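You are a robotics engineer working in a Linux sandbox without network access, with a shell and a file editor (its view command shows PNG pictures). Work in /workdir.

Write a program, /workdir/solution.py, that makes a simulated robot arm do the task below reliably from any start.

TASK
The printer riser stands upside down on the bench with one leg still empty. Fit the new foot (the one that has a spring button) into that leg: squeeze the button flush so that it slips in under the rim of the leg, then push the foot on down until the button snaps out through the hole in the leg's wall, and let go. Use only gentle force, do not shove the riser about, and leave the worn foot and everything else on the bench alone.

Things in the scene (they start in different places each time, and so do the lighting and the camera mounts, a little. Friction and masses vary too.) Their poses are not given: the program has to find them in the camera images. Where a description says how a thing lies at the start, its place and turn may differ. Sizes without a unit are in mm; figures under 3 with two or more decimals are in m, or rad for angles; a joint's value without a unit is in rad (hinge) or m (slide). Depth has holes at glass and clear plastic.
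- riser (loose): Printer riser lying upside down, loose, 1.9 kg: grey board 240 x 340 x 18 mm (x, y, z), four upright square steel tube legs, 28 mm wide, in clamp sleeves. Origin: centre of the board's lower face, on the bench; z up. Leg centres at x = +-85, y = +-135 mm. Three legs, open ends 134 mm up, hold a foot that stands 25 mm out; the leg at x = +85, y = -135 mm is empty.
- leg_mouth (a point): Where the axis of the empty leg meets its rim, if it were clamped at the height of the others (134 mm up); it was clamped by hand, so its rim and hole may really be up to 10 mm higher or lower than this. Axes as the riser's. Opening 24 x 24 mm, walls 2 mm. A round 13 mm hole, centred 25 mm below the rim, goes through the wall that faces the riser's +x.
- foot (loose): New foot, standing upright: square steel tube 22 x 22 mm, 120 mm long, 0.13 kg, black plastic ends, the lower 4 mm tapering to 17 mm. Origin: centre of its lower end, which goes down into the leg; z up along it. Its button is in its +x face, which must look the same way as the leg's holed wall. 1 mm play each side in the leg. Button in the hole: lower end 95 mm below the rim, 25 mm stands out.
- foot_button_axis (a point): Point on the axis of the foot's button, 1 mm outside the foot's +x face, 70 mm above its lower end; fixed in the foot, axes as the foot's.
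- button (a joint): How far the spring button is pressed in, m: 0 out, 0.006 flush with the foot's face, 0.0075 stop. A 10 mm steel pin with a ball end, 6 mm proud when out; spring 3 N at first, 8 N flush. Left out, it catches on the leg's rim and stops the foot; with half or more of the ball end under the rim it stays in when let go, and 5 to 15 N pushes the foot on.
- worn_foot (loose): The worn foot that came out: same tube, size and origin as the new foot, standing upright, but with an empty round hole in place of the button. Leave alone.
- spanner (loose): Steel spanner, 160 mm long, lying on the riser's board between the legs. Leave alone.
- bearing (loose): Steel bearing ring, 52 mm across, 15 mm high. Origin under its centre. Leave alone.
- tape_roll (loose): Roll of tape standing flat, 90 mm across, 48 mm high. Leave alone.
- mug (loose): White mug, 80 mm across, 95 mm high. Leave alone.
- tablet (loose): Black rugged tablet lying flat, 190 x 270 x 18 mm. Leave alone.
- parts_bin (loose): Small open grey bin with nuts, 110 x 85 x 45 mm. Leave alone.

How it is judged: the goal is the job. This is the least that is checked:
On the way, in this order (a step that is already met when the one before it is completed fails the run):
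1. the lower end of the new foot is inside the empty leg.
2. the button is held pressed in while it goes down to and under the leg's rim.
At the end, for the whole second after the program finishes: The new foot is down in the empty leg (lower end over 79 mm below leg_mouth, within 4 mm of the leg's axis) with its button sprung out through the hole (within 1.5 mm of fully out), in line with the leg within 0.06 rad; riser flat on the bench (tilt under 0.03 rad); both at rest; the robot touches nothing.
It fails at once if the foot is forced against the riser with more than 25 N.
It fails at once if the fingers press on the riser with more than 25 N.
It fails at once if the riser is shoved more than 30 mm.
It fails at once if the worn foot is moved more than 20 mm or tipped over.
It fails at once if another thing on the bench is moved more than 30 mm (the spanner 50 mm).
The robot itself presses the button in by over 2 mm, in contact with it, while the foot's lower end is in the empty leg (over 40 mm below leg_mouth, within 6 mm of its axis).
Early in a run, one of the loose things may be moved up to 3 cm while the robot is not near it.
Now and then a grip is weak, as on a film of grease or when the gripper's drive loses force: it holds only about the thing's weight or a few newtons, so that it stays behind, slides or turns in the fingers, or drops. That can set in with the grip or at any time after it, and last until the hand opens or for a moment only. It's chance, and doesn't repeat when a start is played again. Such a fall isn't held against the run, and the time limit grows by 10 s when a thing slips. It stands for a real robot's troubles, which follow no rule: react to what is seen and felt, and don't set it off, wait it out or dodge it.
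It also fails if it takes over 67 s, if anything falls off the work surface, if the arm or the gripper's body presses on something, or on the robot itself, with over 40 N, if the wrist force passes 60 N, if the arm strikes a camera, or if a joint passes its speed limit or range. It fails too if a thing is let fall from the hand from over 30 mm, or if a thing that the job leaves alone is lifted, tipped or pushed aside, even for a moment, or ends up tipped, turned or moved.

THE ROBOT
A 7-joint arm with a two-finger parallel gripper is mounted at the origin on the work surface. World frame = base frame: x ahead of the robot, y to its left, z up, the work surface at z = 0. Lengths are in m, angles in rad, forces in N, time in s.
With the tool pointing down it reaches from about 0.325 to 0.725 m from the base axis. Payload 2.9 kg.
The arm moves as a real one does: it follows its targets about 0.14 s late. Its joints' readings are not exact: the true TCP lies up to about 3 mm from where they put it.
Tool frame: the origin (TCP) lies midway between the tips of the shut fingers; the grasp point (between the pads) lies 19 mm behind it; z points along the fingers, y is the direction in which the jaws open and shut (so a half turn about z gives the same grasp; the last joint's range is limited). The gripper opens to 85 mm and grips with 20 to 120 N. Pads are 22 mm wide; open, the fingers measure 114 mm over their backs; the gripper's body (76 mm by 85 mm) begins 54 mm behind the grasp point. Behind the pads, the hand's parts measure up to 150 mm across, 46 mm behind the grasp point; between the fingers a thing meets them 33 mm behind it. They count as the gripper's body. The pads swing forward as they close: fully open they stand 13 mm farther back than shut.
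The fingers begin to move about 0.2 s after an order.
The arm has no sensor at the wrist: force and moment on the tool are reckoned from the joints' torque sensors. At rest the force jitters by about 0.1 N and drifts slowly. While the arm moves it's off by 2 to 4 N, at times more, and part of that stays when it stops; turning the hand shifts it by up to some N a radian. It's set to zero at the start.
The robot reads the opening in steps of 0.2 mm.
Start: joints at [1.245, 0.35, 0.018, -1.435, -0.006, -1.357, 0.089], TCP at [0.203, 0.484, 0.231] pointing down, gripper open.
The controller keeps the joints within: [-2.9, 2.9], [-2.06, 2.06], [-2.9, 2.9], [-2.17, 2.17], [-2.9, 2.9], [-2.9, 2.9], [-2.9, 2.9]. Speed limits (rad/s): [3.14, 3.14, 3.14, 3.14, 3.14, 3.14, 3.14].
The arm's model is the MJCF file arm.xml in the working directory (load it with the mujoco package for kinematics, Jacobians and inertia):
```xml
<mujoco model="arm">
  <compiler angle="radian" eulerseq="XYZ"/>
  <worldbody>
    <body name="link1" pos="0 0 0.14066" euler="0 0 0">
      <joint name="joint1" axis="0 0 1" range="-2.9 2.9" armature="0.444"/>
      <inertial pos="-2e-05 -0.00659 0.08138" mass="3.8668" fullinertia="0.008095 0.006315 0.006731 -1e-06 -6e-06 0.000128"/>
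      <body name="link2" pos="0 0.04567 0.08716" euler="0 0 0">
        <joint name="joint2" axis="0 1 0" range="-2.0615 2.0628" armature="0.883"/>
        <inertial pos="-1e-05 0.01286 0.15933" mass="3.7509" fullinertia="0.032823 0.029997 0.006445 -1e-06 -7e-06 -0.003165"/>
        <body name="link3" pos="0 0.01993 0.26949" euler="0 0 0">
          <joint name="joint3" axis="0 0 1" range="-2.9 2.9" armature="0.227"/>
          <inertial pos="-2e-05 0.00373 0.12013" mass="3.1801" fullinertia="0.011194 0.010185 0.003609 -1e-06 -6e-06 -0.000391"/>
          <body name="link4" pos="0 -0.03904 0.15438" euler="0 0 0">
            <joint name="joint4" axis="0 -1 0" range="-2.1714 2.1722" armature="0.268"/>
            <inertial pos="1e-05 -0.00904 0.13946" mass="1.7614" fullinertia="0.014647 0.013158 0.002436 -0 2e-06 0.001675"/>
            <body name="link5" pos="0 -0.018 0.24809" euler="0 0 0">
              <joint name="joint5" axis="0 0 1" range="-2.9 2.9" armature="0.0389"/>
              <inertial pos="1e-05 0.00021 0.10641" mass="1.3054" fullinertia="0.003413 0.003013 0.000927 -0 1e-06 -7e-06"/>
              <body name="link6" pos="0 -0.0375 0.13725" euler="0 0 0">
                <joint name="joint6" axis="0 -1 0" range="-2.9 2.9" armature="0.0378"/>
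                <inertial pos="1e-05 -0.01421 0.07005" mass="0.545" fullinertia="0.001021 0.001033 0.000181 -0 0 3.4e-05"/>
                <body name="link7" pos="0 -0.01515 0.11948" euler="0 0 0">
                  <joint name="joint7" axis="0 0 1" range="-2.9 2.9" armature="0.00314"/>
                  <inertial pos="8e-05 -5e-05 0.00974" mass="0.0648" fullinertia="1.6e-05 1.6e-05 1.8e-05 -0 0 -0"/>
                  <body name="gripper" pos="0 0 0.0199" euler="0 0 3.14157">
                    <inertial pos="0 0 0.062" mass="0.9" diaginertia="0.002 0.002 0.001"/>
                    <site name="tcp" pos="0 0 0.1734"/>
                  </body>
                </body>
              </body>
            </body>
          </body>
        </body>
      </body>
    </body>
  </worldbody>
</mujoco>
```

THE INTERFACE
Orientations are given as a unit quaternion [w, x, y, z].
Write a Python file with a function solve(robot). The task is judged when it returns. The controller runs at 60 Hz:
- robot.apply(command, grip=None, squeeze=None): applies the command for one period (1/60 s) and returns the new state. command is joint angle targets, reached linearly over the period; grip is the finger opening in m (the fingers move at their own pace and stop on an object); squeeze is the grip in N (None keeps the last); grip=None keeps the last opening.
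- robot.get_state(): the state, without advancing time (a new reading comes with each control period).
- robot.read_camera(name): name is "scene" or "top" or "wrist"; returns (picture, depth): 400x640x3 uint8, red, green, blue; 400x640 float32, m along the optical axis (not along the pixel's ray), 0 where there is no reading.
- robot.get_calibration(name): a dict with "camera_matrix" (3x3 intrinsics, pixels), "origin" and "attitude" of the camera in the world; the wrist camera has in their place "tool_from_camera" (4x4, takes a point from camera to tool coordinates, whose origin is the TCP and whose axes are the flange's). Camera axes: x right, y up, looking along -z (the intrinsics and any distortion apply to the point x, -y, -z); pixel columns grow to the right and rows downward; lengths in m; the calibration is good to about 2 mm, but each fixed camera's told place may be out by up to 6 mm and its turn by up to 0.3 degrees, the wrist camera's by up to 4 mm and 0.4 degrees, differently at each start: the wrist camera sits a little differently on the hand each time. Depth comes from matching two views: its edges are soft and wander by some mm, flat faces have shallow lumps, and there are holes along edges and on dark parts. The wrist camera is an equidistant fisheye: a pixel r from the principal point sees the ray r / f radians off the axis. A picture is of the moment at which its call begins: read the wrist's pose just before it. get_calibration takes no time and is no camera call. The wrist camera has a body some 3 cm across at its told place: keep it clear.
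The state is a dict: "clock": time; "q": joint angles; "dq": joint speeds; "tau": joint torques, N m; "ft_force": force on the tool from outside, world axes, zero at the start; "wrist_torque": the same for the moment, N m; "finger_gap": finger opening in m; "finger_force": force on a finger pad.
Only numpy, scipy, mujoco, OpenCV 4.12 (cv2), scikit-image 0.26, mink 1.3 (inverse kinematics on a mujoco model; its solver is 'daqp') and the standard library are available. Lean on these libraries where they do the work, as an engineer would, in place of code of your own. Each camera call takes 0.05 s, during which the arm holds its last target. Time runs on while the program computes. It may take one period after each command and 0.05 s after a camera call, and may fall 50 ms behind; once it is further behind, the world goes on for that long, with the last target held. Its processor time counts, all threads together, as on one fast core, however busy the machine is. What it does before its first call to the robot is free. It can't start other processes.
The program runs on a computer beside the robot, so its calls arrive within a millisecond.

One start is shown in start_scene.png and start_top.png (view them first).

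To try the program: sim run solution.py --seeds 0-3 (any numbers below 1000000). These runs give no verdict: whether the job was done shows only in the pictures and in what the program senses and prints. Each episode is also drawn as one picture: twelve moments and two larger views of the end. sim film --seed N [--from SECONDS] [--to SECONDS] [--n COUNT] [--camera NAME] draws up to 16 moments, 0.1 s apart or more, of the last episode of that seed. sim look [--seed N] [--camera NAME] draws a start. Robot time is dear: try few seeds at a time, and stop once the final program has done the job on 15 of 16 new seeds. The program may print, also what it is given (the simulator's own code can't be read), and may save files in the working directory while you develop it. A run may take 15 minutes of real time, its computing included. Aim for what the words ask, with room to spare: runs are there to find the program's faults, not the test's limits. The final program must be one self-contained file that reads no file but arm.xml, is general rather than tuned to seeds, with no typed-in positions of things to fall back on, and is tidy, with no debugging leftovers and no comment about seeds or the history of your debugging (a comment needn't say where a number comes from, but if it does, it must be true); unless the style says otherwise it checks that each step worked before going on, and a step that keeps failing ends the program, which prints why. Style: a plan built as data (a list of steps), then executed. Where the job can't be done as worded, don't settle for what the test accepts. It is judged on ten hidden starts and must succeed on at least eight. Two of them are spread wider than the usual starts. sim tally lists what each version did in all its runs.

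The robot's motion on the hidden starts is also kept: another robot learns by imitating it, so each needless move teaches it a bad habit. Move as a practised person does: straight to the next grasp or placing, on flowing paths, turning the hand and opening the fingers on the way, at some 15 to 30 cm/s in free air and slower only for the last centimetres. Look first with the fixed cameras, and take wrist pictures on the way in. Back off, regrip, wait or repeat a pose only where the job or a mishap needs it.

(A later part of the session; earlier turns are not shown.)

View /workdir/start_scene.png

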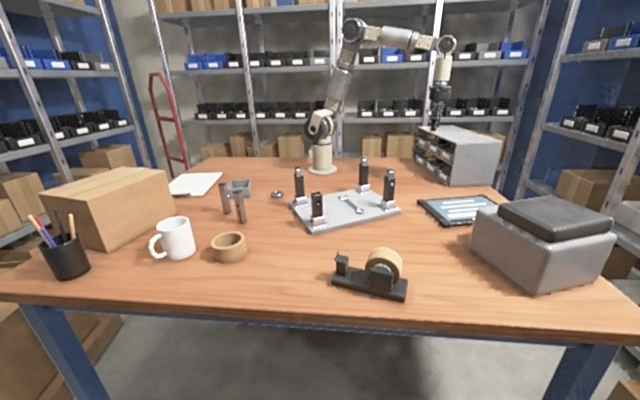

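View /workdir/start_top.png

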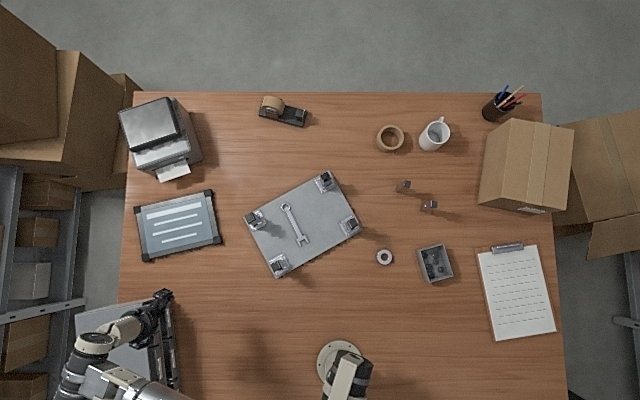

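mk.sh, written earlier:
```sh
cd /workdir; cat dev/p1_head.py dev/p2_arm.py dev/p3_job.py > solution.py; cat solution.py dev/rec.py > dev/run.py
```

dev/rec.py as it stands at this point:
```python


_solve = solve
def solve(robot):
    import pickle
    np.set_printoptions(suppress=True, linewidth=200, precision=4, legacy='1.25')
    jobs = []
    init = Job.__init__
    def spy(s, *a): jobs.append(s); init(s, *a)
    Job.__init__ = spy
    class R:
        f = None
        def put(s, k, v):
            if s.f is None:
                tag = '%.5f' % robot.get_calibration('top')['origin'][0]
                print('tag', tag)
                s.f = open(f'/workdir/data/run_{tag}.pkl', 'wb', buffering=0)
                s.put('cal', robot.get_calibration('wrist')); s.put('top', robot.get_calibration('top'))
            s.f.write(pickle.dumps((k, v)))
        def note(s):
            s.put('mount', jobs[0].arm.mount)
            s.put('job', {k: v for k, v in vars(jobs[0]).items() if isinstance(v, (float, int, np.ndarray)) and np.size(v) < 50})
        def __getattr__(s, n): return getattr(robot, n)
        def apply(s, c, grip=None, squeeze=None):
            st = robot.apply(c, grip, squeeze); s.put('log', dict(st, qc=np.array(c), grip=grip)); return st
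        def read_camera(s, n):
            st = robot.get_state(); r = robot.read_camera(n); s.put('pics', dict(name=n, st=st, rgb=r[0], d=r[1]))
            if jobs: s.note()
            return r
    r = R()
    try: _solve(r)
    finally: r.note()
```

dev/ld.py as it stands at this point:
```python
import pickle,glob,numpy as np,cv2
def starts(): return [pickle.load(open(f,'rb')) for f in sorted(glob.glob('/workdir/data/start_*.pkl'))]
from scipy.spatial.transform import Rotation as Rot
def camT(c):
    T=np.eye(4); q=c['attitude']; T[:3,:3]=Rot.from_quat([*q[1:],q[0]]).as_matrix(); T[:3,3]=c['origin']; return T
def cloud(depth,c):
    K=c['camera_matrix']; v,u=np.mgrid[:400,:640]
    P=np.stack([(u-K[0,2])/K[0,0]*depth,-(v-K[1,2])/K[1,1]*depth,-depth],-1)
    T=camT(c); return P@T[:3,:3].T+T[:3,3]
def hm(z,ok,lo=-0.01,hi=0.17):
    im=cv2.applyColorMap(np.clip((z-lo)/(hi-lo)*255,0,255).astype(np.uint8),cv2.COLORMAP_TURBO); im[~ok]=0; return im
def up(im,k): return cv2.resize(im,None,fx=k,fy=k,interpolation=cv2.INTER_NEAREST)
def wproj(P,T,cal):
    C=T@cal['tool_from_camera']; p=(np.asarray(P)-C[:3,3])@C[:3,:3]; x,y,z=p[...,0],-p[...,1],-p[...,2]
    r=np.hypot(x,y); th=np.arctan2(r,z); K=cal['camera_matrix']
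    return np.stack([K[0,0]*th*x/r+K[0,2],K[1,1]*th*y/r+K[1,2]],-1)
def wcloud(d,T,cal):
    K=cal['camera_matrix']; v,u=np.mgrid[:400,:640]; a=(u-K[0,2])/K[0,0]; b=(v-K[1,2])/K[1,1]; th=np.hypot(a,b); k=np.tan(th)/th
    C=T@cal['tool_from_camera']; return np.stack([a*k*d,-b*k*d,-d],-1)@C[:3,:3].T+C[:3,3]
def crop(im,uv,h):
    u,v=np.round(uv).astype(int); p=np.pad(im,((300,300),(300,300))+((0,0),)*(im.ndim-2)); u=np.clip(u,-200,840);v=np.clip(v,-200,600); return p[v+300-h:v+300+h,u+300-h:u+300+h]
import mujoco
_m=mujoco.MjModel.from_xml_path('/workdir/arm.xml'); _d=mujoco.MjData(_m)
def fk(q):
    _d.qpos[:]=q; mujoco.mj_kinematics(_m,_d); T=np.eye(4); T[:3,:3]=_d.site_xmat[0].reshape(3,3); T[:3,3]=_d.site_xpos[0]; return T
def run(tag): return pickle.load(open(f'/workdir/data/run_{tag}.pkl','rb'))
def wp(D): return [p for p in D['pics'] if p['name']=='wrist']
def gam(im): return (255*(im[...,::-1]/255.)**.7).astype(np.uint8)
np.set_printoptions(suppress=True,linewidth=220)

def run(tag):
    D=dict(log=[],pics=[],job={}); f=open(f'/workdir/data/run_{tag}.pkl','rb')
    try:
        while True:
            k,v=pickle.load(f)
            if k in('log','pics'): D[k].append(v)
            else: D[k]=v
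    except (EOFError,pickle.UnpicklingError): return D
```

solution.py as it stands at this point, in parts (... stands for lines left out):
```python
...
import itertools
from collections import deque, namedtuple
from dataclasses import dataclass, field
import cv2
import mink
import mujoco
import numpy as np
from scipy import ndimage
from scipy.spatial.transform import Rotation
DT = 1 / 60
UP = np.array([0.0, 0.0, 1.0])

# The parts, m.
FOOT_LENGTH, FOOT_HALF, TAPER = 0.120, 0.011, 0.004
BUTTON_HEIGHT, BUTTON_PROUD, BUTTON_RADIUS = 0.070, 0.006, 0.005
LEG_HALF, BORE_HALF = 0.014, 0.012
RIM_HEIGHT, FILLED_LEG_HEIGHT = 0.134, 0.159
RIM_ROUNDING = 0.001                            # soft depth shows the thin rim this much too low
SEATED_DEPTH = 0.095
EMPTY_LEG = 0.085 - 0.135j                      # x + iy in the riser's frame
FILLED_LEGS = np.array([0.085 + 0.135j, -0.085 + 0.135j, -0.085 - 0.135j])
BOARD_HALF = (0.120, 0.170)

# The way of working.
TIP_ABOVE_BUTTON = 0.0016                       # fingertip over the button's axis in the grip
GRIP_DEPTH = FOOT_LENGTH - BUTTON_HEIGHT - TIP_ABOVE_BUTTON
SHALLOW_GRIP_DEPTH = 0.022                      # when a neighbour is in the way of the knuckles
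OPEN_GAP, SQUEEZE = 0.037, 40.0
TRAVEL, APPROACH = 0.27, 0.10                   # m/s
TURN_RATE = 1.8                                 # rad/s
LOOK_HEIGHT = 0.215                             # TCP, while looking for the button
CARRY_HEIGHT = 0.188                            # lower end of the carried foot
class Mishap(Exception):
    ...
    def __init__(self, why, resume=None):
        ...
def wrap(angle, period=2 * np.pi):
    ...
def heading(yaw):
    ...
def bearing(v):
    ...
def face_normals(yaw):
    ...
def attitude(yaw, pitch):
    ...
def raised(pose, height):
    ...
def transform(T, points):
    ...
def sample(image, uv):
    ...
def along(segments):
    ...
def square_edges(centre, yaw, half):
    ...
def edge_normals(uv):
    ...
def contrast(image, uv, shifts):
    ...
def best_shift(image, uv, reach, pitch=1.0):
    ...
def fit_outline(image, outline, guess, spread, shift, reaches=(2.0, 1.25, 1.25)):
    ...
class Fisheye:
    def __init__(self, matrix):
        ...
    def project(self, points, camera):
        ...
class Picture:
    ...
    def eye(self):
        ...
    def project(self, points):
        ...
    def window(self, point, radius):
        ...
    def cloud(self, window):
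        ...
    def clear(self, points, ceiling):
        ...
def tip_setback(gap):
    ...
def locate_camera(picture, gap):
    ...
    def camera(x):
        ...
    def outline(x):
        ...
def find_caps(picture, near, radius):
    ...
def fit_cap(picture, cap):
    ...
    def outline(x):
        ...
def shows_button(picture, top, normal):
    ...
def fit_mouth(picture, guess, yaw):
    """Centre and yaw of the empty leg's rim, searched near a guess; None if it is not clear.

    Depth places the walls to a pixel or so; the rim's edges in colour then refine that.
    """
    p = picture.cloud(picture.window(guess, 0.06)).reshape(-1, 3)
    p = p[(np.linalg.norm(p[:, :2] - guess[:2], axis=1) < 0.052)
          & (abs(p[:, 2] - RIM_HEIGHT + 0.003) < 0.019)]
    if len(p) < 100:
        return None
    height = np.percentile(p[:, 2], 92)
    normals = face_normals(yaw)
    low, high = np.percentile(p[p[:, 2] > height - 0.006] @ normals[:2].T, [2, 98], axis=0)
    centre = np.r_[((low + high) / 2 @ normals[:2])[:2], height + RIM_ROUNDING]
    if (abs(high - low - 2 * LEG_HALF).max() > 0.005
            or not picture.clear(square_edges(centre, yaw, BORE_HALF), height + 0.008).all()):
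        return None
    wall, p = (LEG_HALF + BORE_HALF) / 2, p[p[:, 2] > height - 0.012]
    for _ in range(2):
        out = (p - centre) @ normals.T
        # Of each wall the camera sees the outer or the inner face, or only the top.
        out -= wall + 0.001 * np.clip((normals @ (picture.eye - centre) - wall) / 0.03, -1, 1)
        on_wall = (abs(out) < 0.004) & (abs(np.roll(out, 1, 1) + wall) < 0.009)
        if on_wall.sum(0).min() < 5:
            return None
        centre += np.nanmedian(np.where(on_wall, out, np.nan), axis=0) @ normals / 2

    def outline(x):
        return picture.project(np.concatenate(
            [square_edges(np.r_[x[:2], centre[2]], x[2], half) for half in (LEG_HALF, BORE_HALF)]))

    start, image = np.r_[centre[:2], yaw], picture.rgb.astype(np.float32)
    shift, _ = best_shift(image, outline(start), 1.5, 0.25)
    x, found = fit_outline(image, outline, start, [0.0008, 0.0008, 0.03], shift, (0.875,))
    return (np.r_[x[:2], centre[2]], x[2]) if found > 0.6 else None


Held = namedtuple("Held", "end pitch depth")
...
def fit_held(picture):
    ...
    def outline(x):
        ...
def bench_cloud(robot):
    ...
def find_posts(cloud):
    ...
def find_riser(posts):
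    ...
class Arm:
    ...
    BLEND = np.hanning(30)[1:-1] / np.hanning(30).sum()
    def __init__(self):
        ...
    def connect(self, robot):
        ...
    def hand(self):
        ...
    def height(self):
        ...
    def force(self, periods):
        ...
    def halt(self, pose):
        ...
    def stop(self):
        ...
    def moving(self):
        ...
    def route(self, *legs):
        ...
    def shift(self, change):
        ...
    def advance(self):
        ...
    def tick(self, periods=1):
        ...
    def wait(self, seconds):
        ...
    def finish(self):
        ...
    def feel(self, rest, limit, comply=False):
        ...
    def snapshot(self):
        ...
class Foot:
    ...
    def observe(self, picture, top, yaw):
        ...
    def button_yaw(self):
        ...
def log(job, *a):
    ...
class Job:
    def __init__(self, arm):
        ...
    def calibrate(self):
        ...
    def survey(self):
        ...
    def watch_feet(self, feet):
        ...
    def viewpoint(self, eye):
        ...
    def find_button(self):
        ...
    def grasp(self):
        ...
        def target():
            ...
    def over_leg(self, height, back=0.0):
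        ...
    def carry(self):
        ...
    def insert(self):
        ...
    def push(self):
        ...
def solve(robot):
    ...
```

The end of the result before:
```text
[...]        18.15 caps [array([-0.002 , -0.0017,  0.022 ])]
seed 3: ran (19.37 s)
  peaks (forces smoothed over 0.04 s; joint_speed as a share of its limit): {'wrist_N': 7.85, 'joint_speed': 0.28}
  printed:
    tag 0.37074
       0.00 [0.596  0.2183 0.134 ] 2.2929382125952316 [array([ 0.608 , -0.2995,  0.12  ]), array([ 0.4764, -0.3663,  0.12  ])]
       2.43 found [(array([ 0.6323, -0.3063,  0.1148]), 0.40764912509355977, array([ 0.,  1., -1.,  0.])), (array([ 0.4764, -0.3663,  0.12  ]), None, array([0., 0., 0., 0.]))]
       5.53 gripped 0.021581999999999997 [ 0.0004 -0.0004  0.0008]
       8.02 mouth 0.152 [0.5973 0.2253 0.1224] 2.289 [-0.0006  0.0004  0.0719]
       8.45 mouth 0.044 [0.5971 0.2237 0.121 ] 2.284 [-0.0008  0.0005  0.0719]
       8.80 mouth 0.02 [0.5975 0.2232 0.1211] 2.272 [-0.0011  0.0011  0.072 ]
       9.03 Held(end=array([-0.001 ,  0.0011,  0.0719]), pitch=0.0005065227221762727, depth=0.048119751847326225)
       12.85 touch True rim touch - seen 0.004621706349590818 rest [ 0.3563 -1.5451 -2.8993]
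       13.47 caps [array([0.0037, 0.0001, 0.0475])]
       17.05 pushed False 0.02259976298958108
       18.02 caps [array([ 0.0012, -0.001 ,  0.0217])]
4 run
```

```bash
cd /workdir/dev; python plot.py 0.36379:8.5:17.5  0.35771:9.4:18.3 0.37074:9.3:18; cat > t10.py <<'E'
import sys; sys.path.insert(0,'..')
from ld import *
import solution as S
r=[]
for t,ts in (('0.34628',(7.7,8.1,8.6)),('0.36379',(12.7,17.2)),('0.35771',(13.5,18)),('0.37074',(13.4,17.9))):
    D=run(t); L=S.Fisheye(D['cal']['camera_matrix'])
    for tt in ts:
        p=[p for p in wp(D) if p['st']['clock']>tt][0]; pw=S.Picture(p['rgb'],p['d'],L,fk(p['st']['q'])@D['mount']); W=pw.cloud(np.s_[:,:])
        a=np.s_[150:290,270:355]
        r.append(np.vstack([up(gam(p['rgb'][a]),5)[::1,::1],up(hm(np.nan_to_num(W[...,2]),p['d']>0,.1,.2)[a],5)]))
cv2.imwrite('../pics/b.png',cv2.resize(np.hstack(r),None,fx=.5,fy=.5,interpolation=cv2.INTER_AREA))
E
python t10.py
```

View /workdir/pics/a.png

View /workdir/pics/b.png

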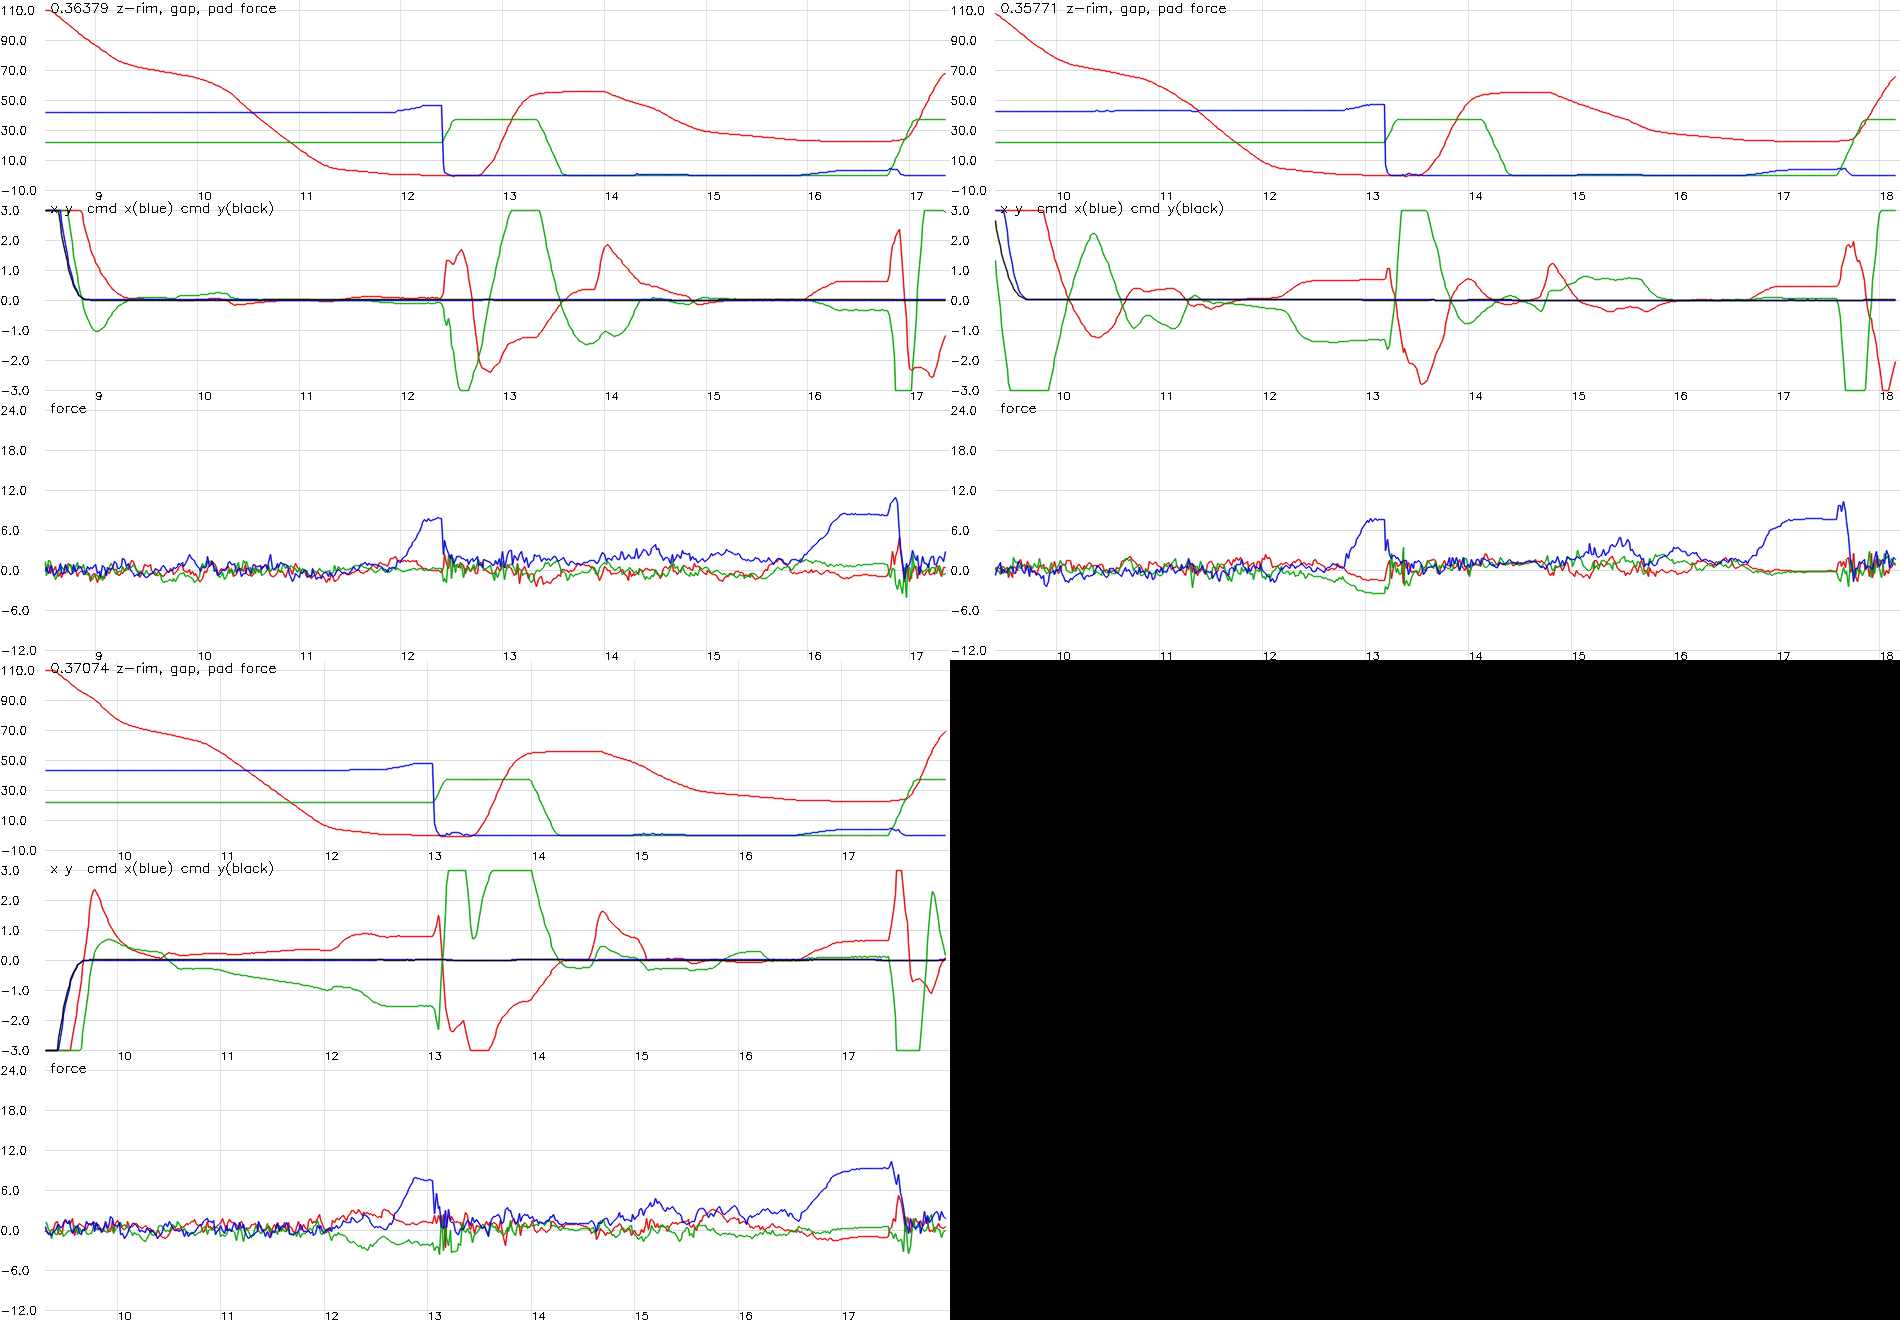

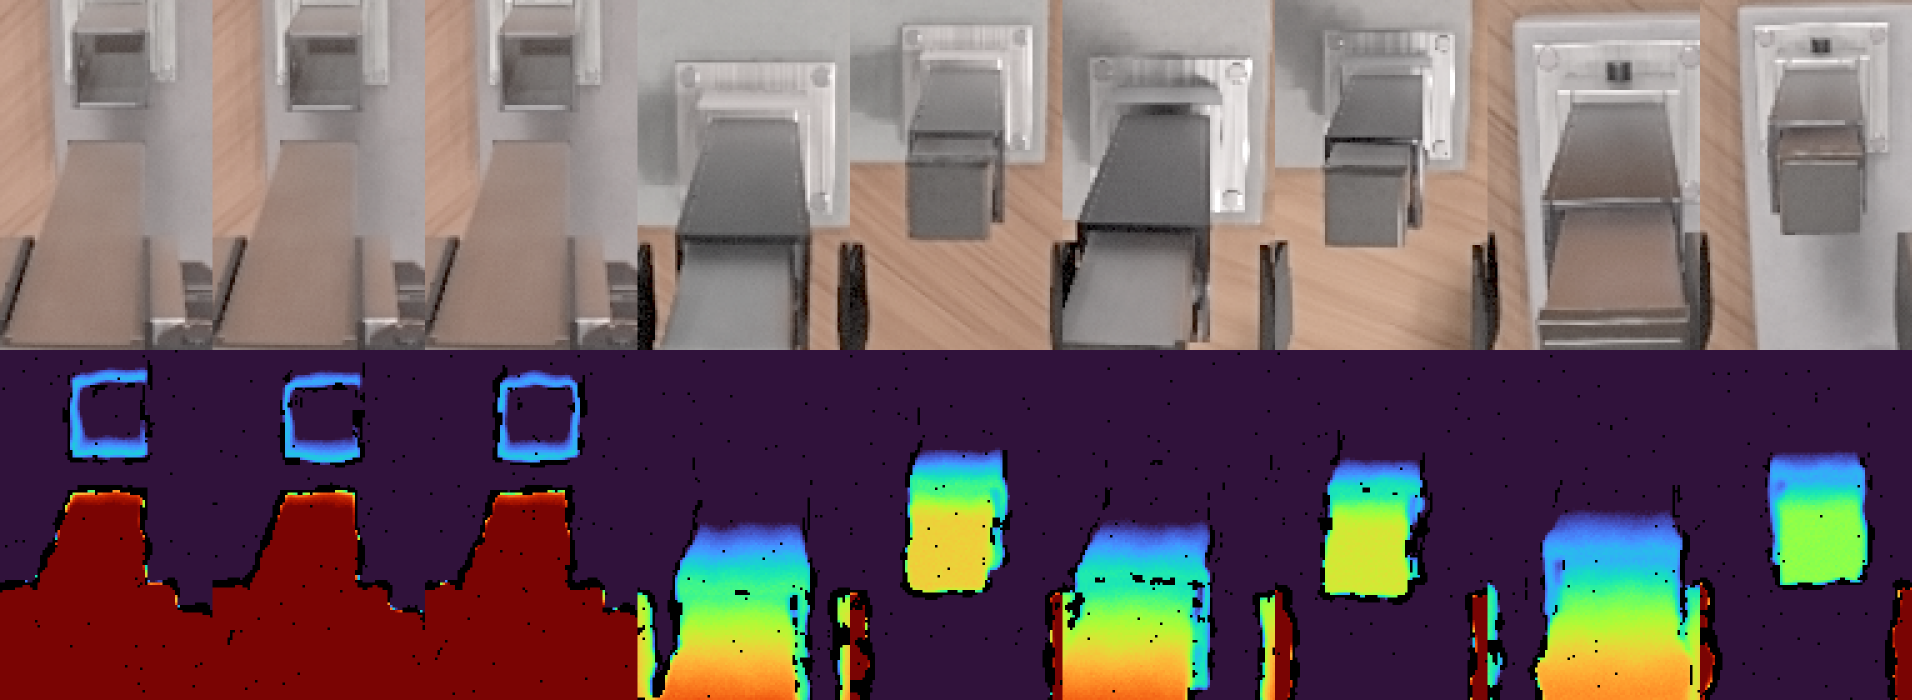

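```bash
cd /workdir/dev; python -c "
from ld import *
for tag,rs in (('0.36379',((11.6,12.4),(15.2,16.6))),('0.35771',((12.1,13.1),(16,17.4)))):
  D=run(tag); rim=D['job']['rim']
  for a,b in rs:
    for l in [l for l in D['log'] if a<l['clock']<b][::4]: print(round(l['clock'],2),round((fk(l['qc'])[2,3]-rim)*1e3,2),round((fk(l['q'])[2,3]-rim)*1e3,2),l['ft_force'].round(1))
    print()
for l in [l for l in D['log'] if 9<l['clock']<11.5][::6]: print(round(l['clock'],2),((l['qc']-l['q'])*1e3).round(1),l['qc'].round(3))
"
python - <<'E'
s=open('p1_head.py').read()
s=s.replace('''        if on_wall.sum(0).min() < 5:
            return None
        centre += np.nanmedian(np.where(on_wall, out, np.nan), axis=0) @ normals / 2
''','''        for k in (0, 1):
            misses = np.r_[out[on_wall[:, k], k], -out[on_wall[:, k + 2], k + 2]]
            if len(misses) < 15:
                return None
            centre += misses.mean() * normals[k]
''').replace("RIM_ROUNDING = 0.001 ","RIM_ROUNDING = 0.004 ")
open('p1_head.py','w').write(s)
s=open('rec.py').read()
s=s.replace("s.put('pics', dict(name=n, st=st, rgb=r[0], d=r[1]))","s.put('pics', dict(name=n, st=st, rgb=r[0], d=r[1]))").replace("            s.f.write(pickle.dumps((k, v)))","            if s.f.tell() > 40e6:\n                s.f = open(s.f.name + '+', 'wb', buffering=0)\n            s.f.write(pickle.dumps((k, v)))").replace("                s.f = open(f'/workdir/data/run_{tag}.pkl'","                import glob, os\n                for old in glob.glob(f'/workdir/data/run_{tag}.pkl+*'): os.remove(old)\n                s.f = open(f'/workdir/data/run_{tag}.pkl'")
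open('rec.py','w').write(s)
s=open('ld.py').read()
s+='''
def run(tag):
    D=dict(log=[],pics=[],job={})
    for fn in sorted(glob.glob(f'/workdir/data/run_{tag}.pkl*')):
        f=open(fn,'rb')
        try:
            while True:
                k,v=pickle.load(f)
                if k in('log','pics'): D[k].append(v)
                else: D[k]=v
        except (EOFError,pickle.UnpicklingError): pass
    return D
'''
open('ld.py','w').write(s)
E
cat > side.py <<'E'

_solve0 = solve
def solve(robot):
    jobs = []
    init = Job.__init__
    def spy(s, *a): jobs.append(s); init(s, *a)
    Job.__init__ = spy
    _solve0(robot)
    job = jobs[0]; arm = job.arm; p = arm.pose.copy(); n = heading(job.leg_yaw); h = heading(p[3])
    arm.gap = .085
    p[2] = job.rim + .06
    arm.route((p, .1)); arm.finish()
    for q in (np.r_[p[:2] + .03 * n[:2] - .07 * h[:2], job.rim + .03, p[3:]], np.r_[p[:2] + .10 * n[:2] - .07 * h[:2], job.rim + .03, p[3:]]):
        arm.route((np.r_[q[:2], p[2:]], .15), (q, .1)); arm.finish(); arm.wait(.4); arm.snapshot()
E
sh mk.sh; cat ../solution.py side.py rec.py > run.py; cd ..; sim run dev/run.py --seeds 1-1 | grep -v drawn
```

```text
11.62 1.33 2.37 [ -7.5 -13.5  -1.5]
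11.68 0.93 1.96 [ -7.1 -13.9  -1.4]
11.75 0.53 1.52 [ -6.7 -14.4  -1.6]
11.82 0.13 1.07 [ -6.3 -13.9  -1.9]
11.88 -0.27 0.62 [ -5.9 -14.5  -2. ]
11.95 -0.67 0.18 [ -5.2 -14.   -2. ]
12.02 -1.07 0.09 [ -5.8 -14.3  -0.5]
12.08 -1.47 0.06 [ -5.8 -14.    1. ]
12.15 -1.87 0.03 [ -5.6 -14.    2.6]
12.22 -0.0 -0.01 [ -6.9 -14.1   4.8]
12.28 -0.0 -0.02 [ -7.1 -14.1   5.1]
12.35 -0.0 -0.01 [ -7.2 -13.9   5.4]

15.22 26.59 27.41 [ -8.1 -14.9   0.4]
15.28 26.19 27.01 [ -7.5 -15.    0. ]
15.35 25.79 26.6 [ -7.5 -14.9  -0.6]
15.42 25.39 26.2 [ -8.1 -14.8  -0.7]
15.48 24.99 25.8 [ -8.6 -14.8  -0.5]
15.55 24.59 25.4 [ -8.1 -15.4  -1.2]
15.62 24.19 24.99 [ -6.4 -15.   -0.4]
15.68 23.79 24.59 [ -5.9 -14.   -1. ]
15.75 23.39 24.19 [ -5.8 -14.   -0.7]
15.82 22.99 23.79 [ -6.8 -13.7  -1.3]
15.88 22.59 23.39 [ -7.6 -13.3  -0.7]
15.95 22.19 22.99 [ -7.5 -12.8  -0.6]
16.02 21.8 22.86 [ -7.4 -12.8   0.6]
16.08 21.46 22.74 [ -7.2 -12.7   1.6]
16.15 21.21 22.63 [ -7.6 -13.1   2.5]
16.22 21.07 22.51 [ -7.5 -13.3   4. ]
16.28 21.01 22.41 [ -7.7 -13.3   5.3]
16.35 21.0 22.37 [ -8.3 -13.6   6.1]
16.42 21.0 22.35 [ -8.3 -13.4   6. ]
16.48 21.0 22.35 [ -8.  -13.4   6.1]
16.55 21.0 22.34 [ -7.8 -13.3   6.1]

12.12 3.37 5.51 [-2.2  1.4 -3.3]
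12.18 2.95 4.4 [-1.7  2.1 -1.2]
12.25 2.55 3.86 [-1.9  1.4 -1.1]
12.32 2.15 3.34 [-1.6  0.6 -1.2]
12.38 1.75 2.76 [-1.8  1.  -0.6]
12.45 1.35 2.26 [-1.7  1.  -0.9]
12.52 0.95 1.84 [-1.1  0.6 -1.6]
12.58 0.55 1.43 [-2.   0.4 -1.7]
12.65 0.15 1.03 [-2.6  0.1 -1.1]
12.72 -0.25 0.62 [-2.3  0.1 -0.7]
12.78 -0.65 0.21 [-2.2  0.6 -1.2]
12.85 -1.05 0.07 [-3.3 -0.7  1.2]
12.92 -1.45 0.04 [-3.6 -1.3  3.2]
12.98 -1.85 0.0 [-4.1 -1.7  5. ]
13.05 -0.0 -0.03 [-4.1 -1.9  6.2]

16.02 26.52 27.43 [-3.   2.5  1.8]
16.08 26.12 26.98 [-3.   2.8  1.3]
16.15 25.72 26.55 [-2.8  2.4  0.7]
16.22 25.32 26.14 [-1.7  1.6  1.1]
16.28 24.92 25.73 [-1.3  1.4 -0. ]
16.35 24.52 25.32 [-1.7  2.2 -0. ]
16.42 24.12 24.92 [-1.5  2.2 -0.7]
16.48 23.72 24.52 [-1.2  2.   0.2]
16.55 23.32 24.12 [-1.   2.1  0.3]
16.62 22.92 23.72 [-2.4  2.9  0. ]
16.68 22.52 23.31 [-1.9  2.  -0.3]
16.75 22.12 22.98 [-2.3  1.3  0.4]
16.82 21.73 22.89 [-2.7  1.1  1.4]
16.88 21.41 22.78 [-2.9  1.1  2.9]
16.95 21.18 22.69 [-2.9  0.8  4.6]
17.02 21.05 22.61 [-2.6  1.2  5. ]
17.08 21.01 22.56 [-2.8  1.2  5.9]
17.15 21.0 22.54 [-2.9  1.3  6. ]
17.22 21.0 22.54 [-2.9  1.3  6.2]
17.28 21.0 22.53 [-2.9  1.2  6.2]
17.35 21.0 22.54 [-2.9  1.3  6.3]

9.02 [-22.4   1.9  88.8   5.5 -72.6 -12.6  -9.5] [ 0.481  0.857  0.375 -0.527 -0.287 -1.785 -2.87 ]
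9.17 [  0.6 -12.8 -14.8 -34.5  11.6  21.6   3.4] [ 0.486  0.842  0.335 -0.566 -0.253 -1.756 -2.87 ]
9.27 [  5.5 -28.  -33.8 -58.   32.3  39.3   3.5] [ 0.488  0.824  0.307 -0.615 -0.227 -1.723 -2.87 ]
9.37 [  7.4 -33.3 -31.1 -67.5  30.4  43.4   4.1] [ 0.489  0.804  0.287 -0.667 -0.207 -1.689 -2.87 ]
9.47 [  9.7 -31.2 -25.4 -64.5  25.   41.7   4.2] [ 0.489  0.787  0.271 -0.712 -0.192 -1.66  -2.87 ]
9.57 [ 11.6 -24.5 -19.4 -52.9  18.7  36.1   4.3] [ 0.49   0.777  0.26  -0.746 -0.182 -1.635 -2.87 ]
9.67 [ 12.1 -16.5 -13.3 -39.   12.7  29.6   4.3] [ 0.491  0.773  0.253 -0.769 -0.176 -1.616 -2.87 ]
9.77 [ 10.8 -10.1  -8.9 -28.4   8.   24.6   4.3] [ 0.491  0.772  0.249 -0.785 -0.173 -1.599 -2.87 ]
9.87 [  7.6  -5.4  -6.5 -22.    5.2  20.7   2.9] [ 0.491  0.772  0.246 -0.799 -0.17  -1.585 -2.87 ]
9.97 [  4.3  -2.8  -4.5 -15.7   3.4  15.5   1.9] [ 0.491  0.772  0.243 -0.809 -0.169 -1.575 -2.87 ]
10.07 [ 1.4 -1.5 -2.8 -9.7  2.   9.9  1.3] [ 0.491  0.773  0.242 -0.814 -0.168 -1.57  -2.87 ]
10.17 [-0.9 -0.7 -1.8 -6.2  1.3  6.4  0.8] [ 0.491  0.773  0.241 -0.818 -0.167 -1.566 -2.87 ]
10.27 [-2.6 -0.1 -1.4 -5.1  1.   5.2  0.6] [ 0.491  0.773  0.24  -0.821 -0.167 -1.562 -2.87 ]
10.37 [-3.7  0.1 -1.1 -4.7  1.2  4.9  0.3] [ 0.491  0.773  0.239 -0.824 -0.166 -1.559 -2.87 ]
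10.47 [-3.2  0.5 -0.9 -4.7  1.6  6.   0.2] [ 0.491  0.773  0.238 -0.828 -0.166 -1.555 -2.87 ]
10.57 [-1.3  0.7 -1.  -4.5  0.7  6.2  0.2] [ 0.491  0.773  0.238 -0.831 -0.165 -1.552 -2.87 ]
10.67 [ 0.7  0.9 -1.2 -4.6  0.5  5.8  0.2] [ 0.492  0.774  0.237 -0.835 -0.165 -1.548 -2.87 ]
10.77 [ 1.4  1.3 -1.5 -6.4  1.1  7.5  0.2] [ 0.492  0.774  0.235 -0.84  -0.164 -1.542 -2.87 ]
10.87 [ 1.3  2.  -2.6 -9.8  1.2 11.   0.2] [ 0.492  0.775  0.233 -0.849 -0.163 -1.533 -2.87 ]
10.97 [  1.5   3.   -3.2 -12.8   1.7  14.6  -0. ] [ 0.492  0.776  0.231 -0.859 -0.161 -1.521 -2.87 ]
11.07 [  1.1   4.1  -2.2 -14.3   1.   16.4   0.4] [ 0.492  0.777  0.229 -0.87  -0.16  -1.509 -2.87 ]
11.17 [ -0.4   4.9   1.  -15.2  -1.   17.2   1.4] [ 0.49   0.778  0.231 -0.882 -0.162 -1.497 -2.868]
11.27 [ -2.2   6.    2.6 -15.1  -2.6  16.9   1.8] [ 0.488  0.779  0.233 -0.893 -0.163 -1.485 -2.867]
11.37 [ -3.3   6.1   4.3 -15.   -3.9  16.5  -8.8] [ 0.487  0.78   0.234 -0.904 -0.165 -1.473 -2.865]
11.47 [ -3.    4.7   5.  -14.4  -5.4  16.   -5.5] [ 0.485  0.781  0.236 -0.915 -0.166 -1.461 -2.864]
seed 1: ran (22.8 s)
  peaks (forces smoothed over 0.04 s; joint_speed as a share of its limit): {'wrist_N': 11.24, 'joint_speed': 0.42}
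  printed:
    tag 0.34628
       0.00 [0.4795 0.0917 0.134 ] -2.2665170579252156 [array([ 0.5266, -0.2111,  0.12  ]), array([ 0.5325, -0.2742,  0.12  ])]
       2.77 found [(array([ 0.5296, -0.2175,  0.1187]), 1.1991268149804775, array([-2., -2.,  0.,  0.])), (array([ 0.5583, -0.2892,  0.1183]), 0.43902677684868224, array([-2.,  1.,  0.,  0.]))]
       5.12 gripped 0.021581999999999997 [ 0.0004 -0.0005  0.0008]
       6.97 mouth 0.191 [0.4866 0.0828 0.1315] -2.26 [-0.0012  0.0006  0.0725]
       7.28 mouth 0.101 [0.4853 0.0835 0.1285] -2.267 [-0.0012  0.0006  0.0725]
       7.40 mouth 0.072 [0.4852 0.0832 0.1266] -2.269 [-0.0012  0.0006  0.0725]
       7.52 mouth 0.05 [0.4855 0.0832 0.1281] -2.268 [-0.0012  0.0006  0.0725]
       7.98 mouth 0.019 [0.4848 0.0827 0.1303] -2.25 [-0.001   0.0004  0.0725]
       8.22 Held(end=array([-0.0011,  0.0005,  0.0725]), pitch=0.004945025616729924, depth=0.047428813430602804)
       12.55 touch True rim touch - seen 0.0005908466929030465 rest [ 2.2451  7.3147 -1.1063]
       13.17 caps [array([-0.0015,  0.0028,  0.0474])]
       16.72 pushed False 0.022321941255583955
       17.68 caps [array([-0.0009,  0.0014,  0.0226])]
1 run
```

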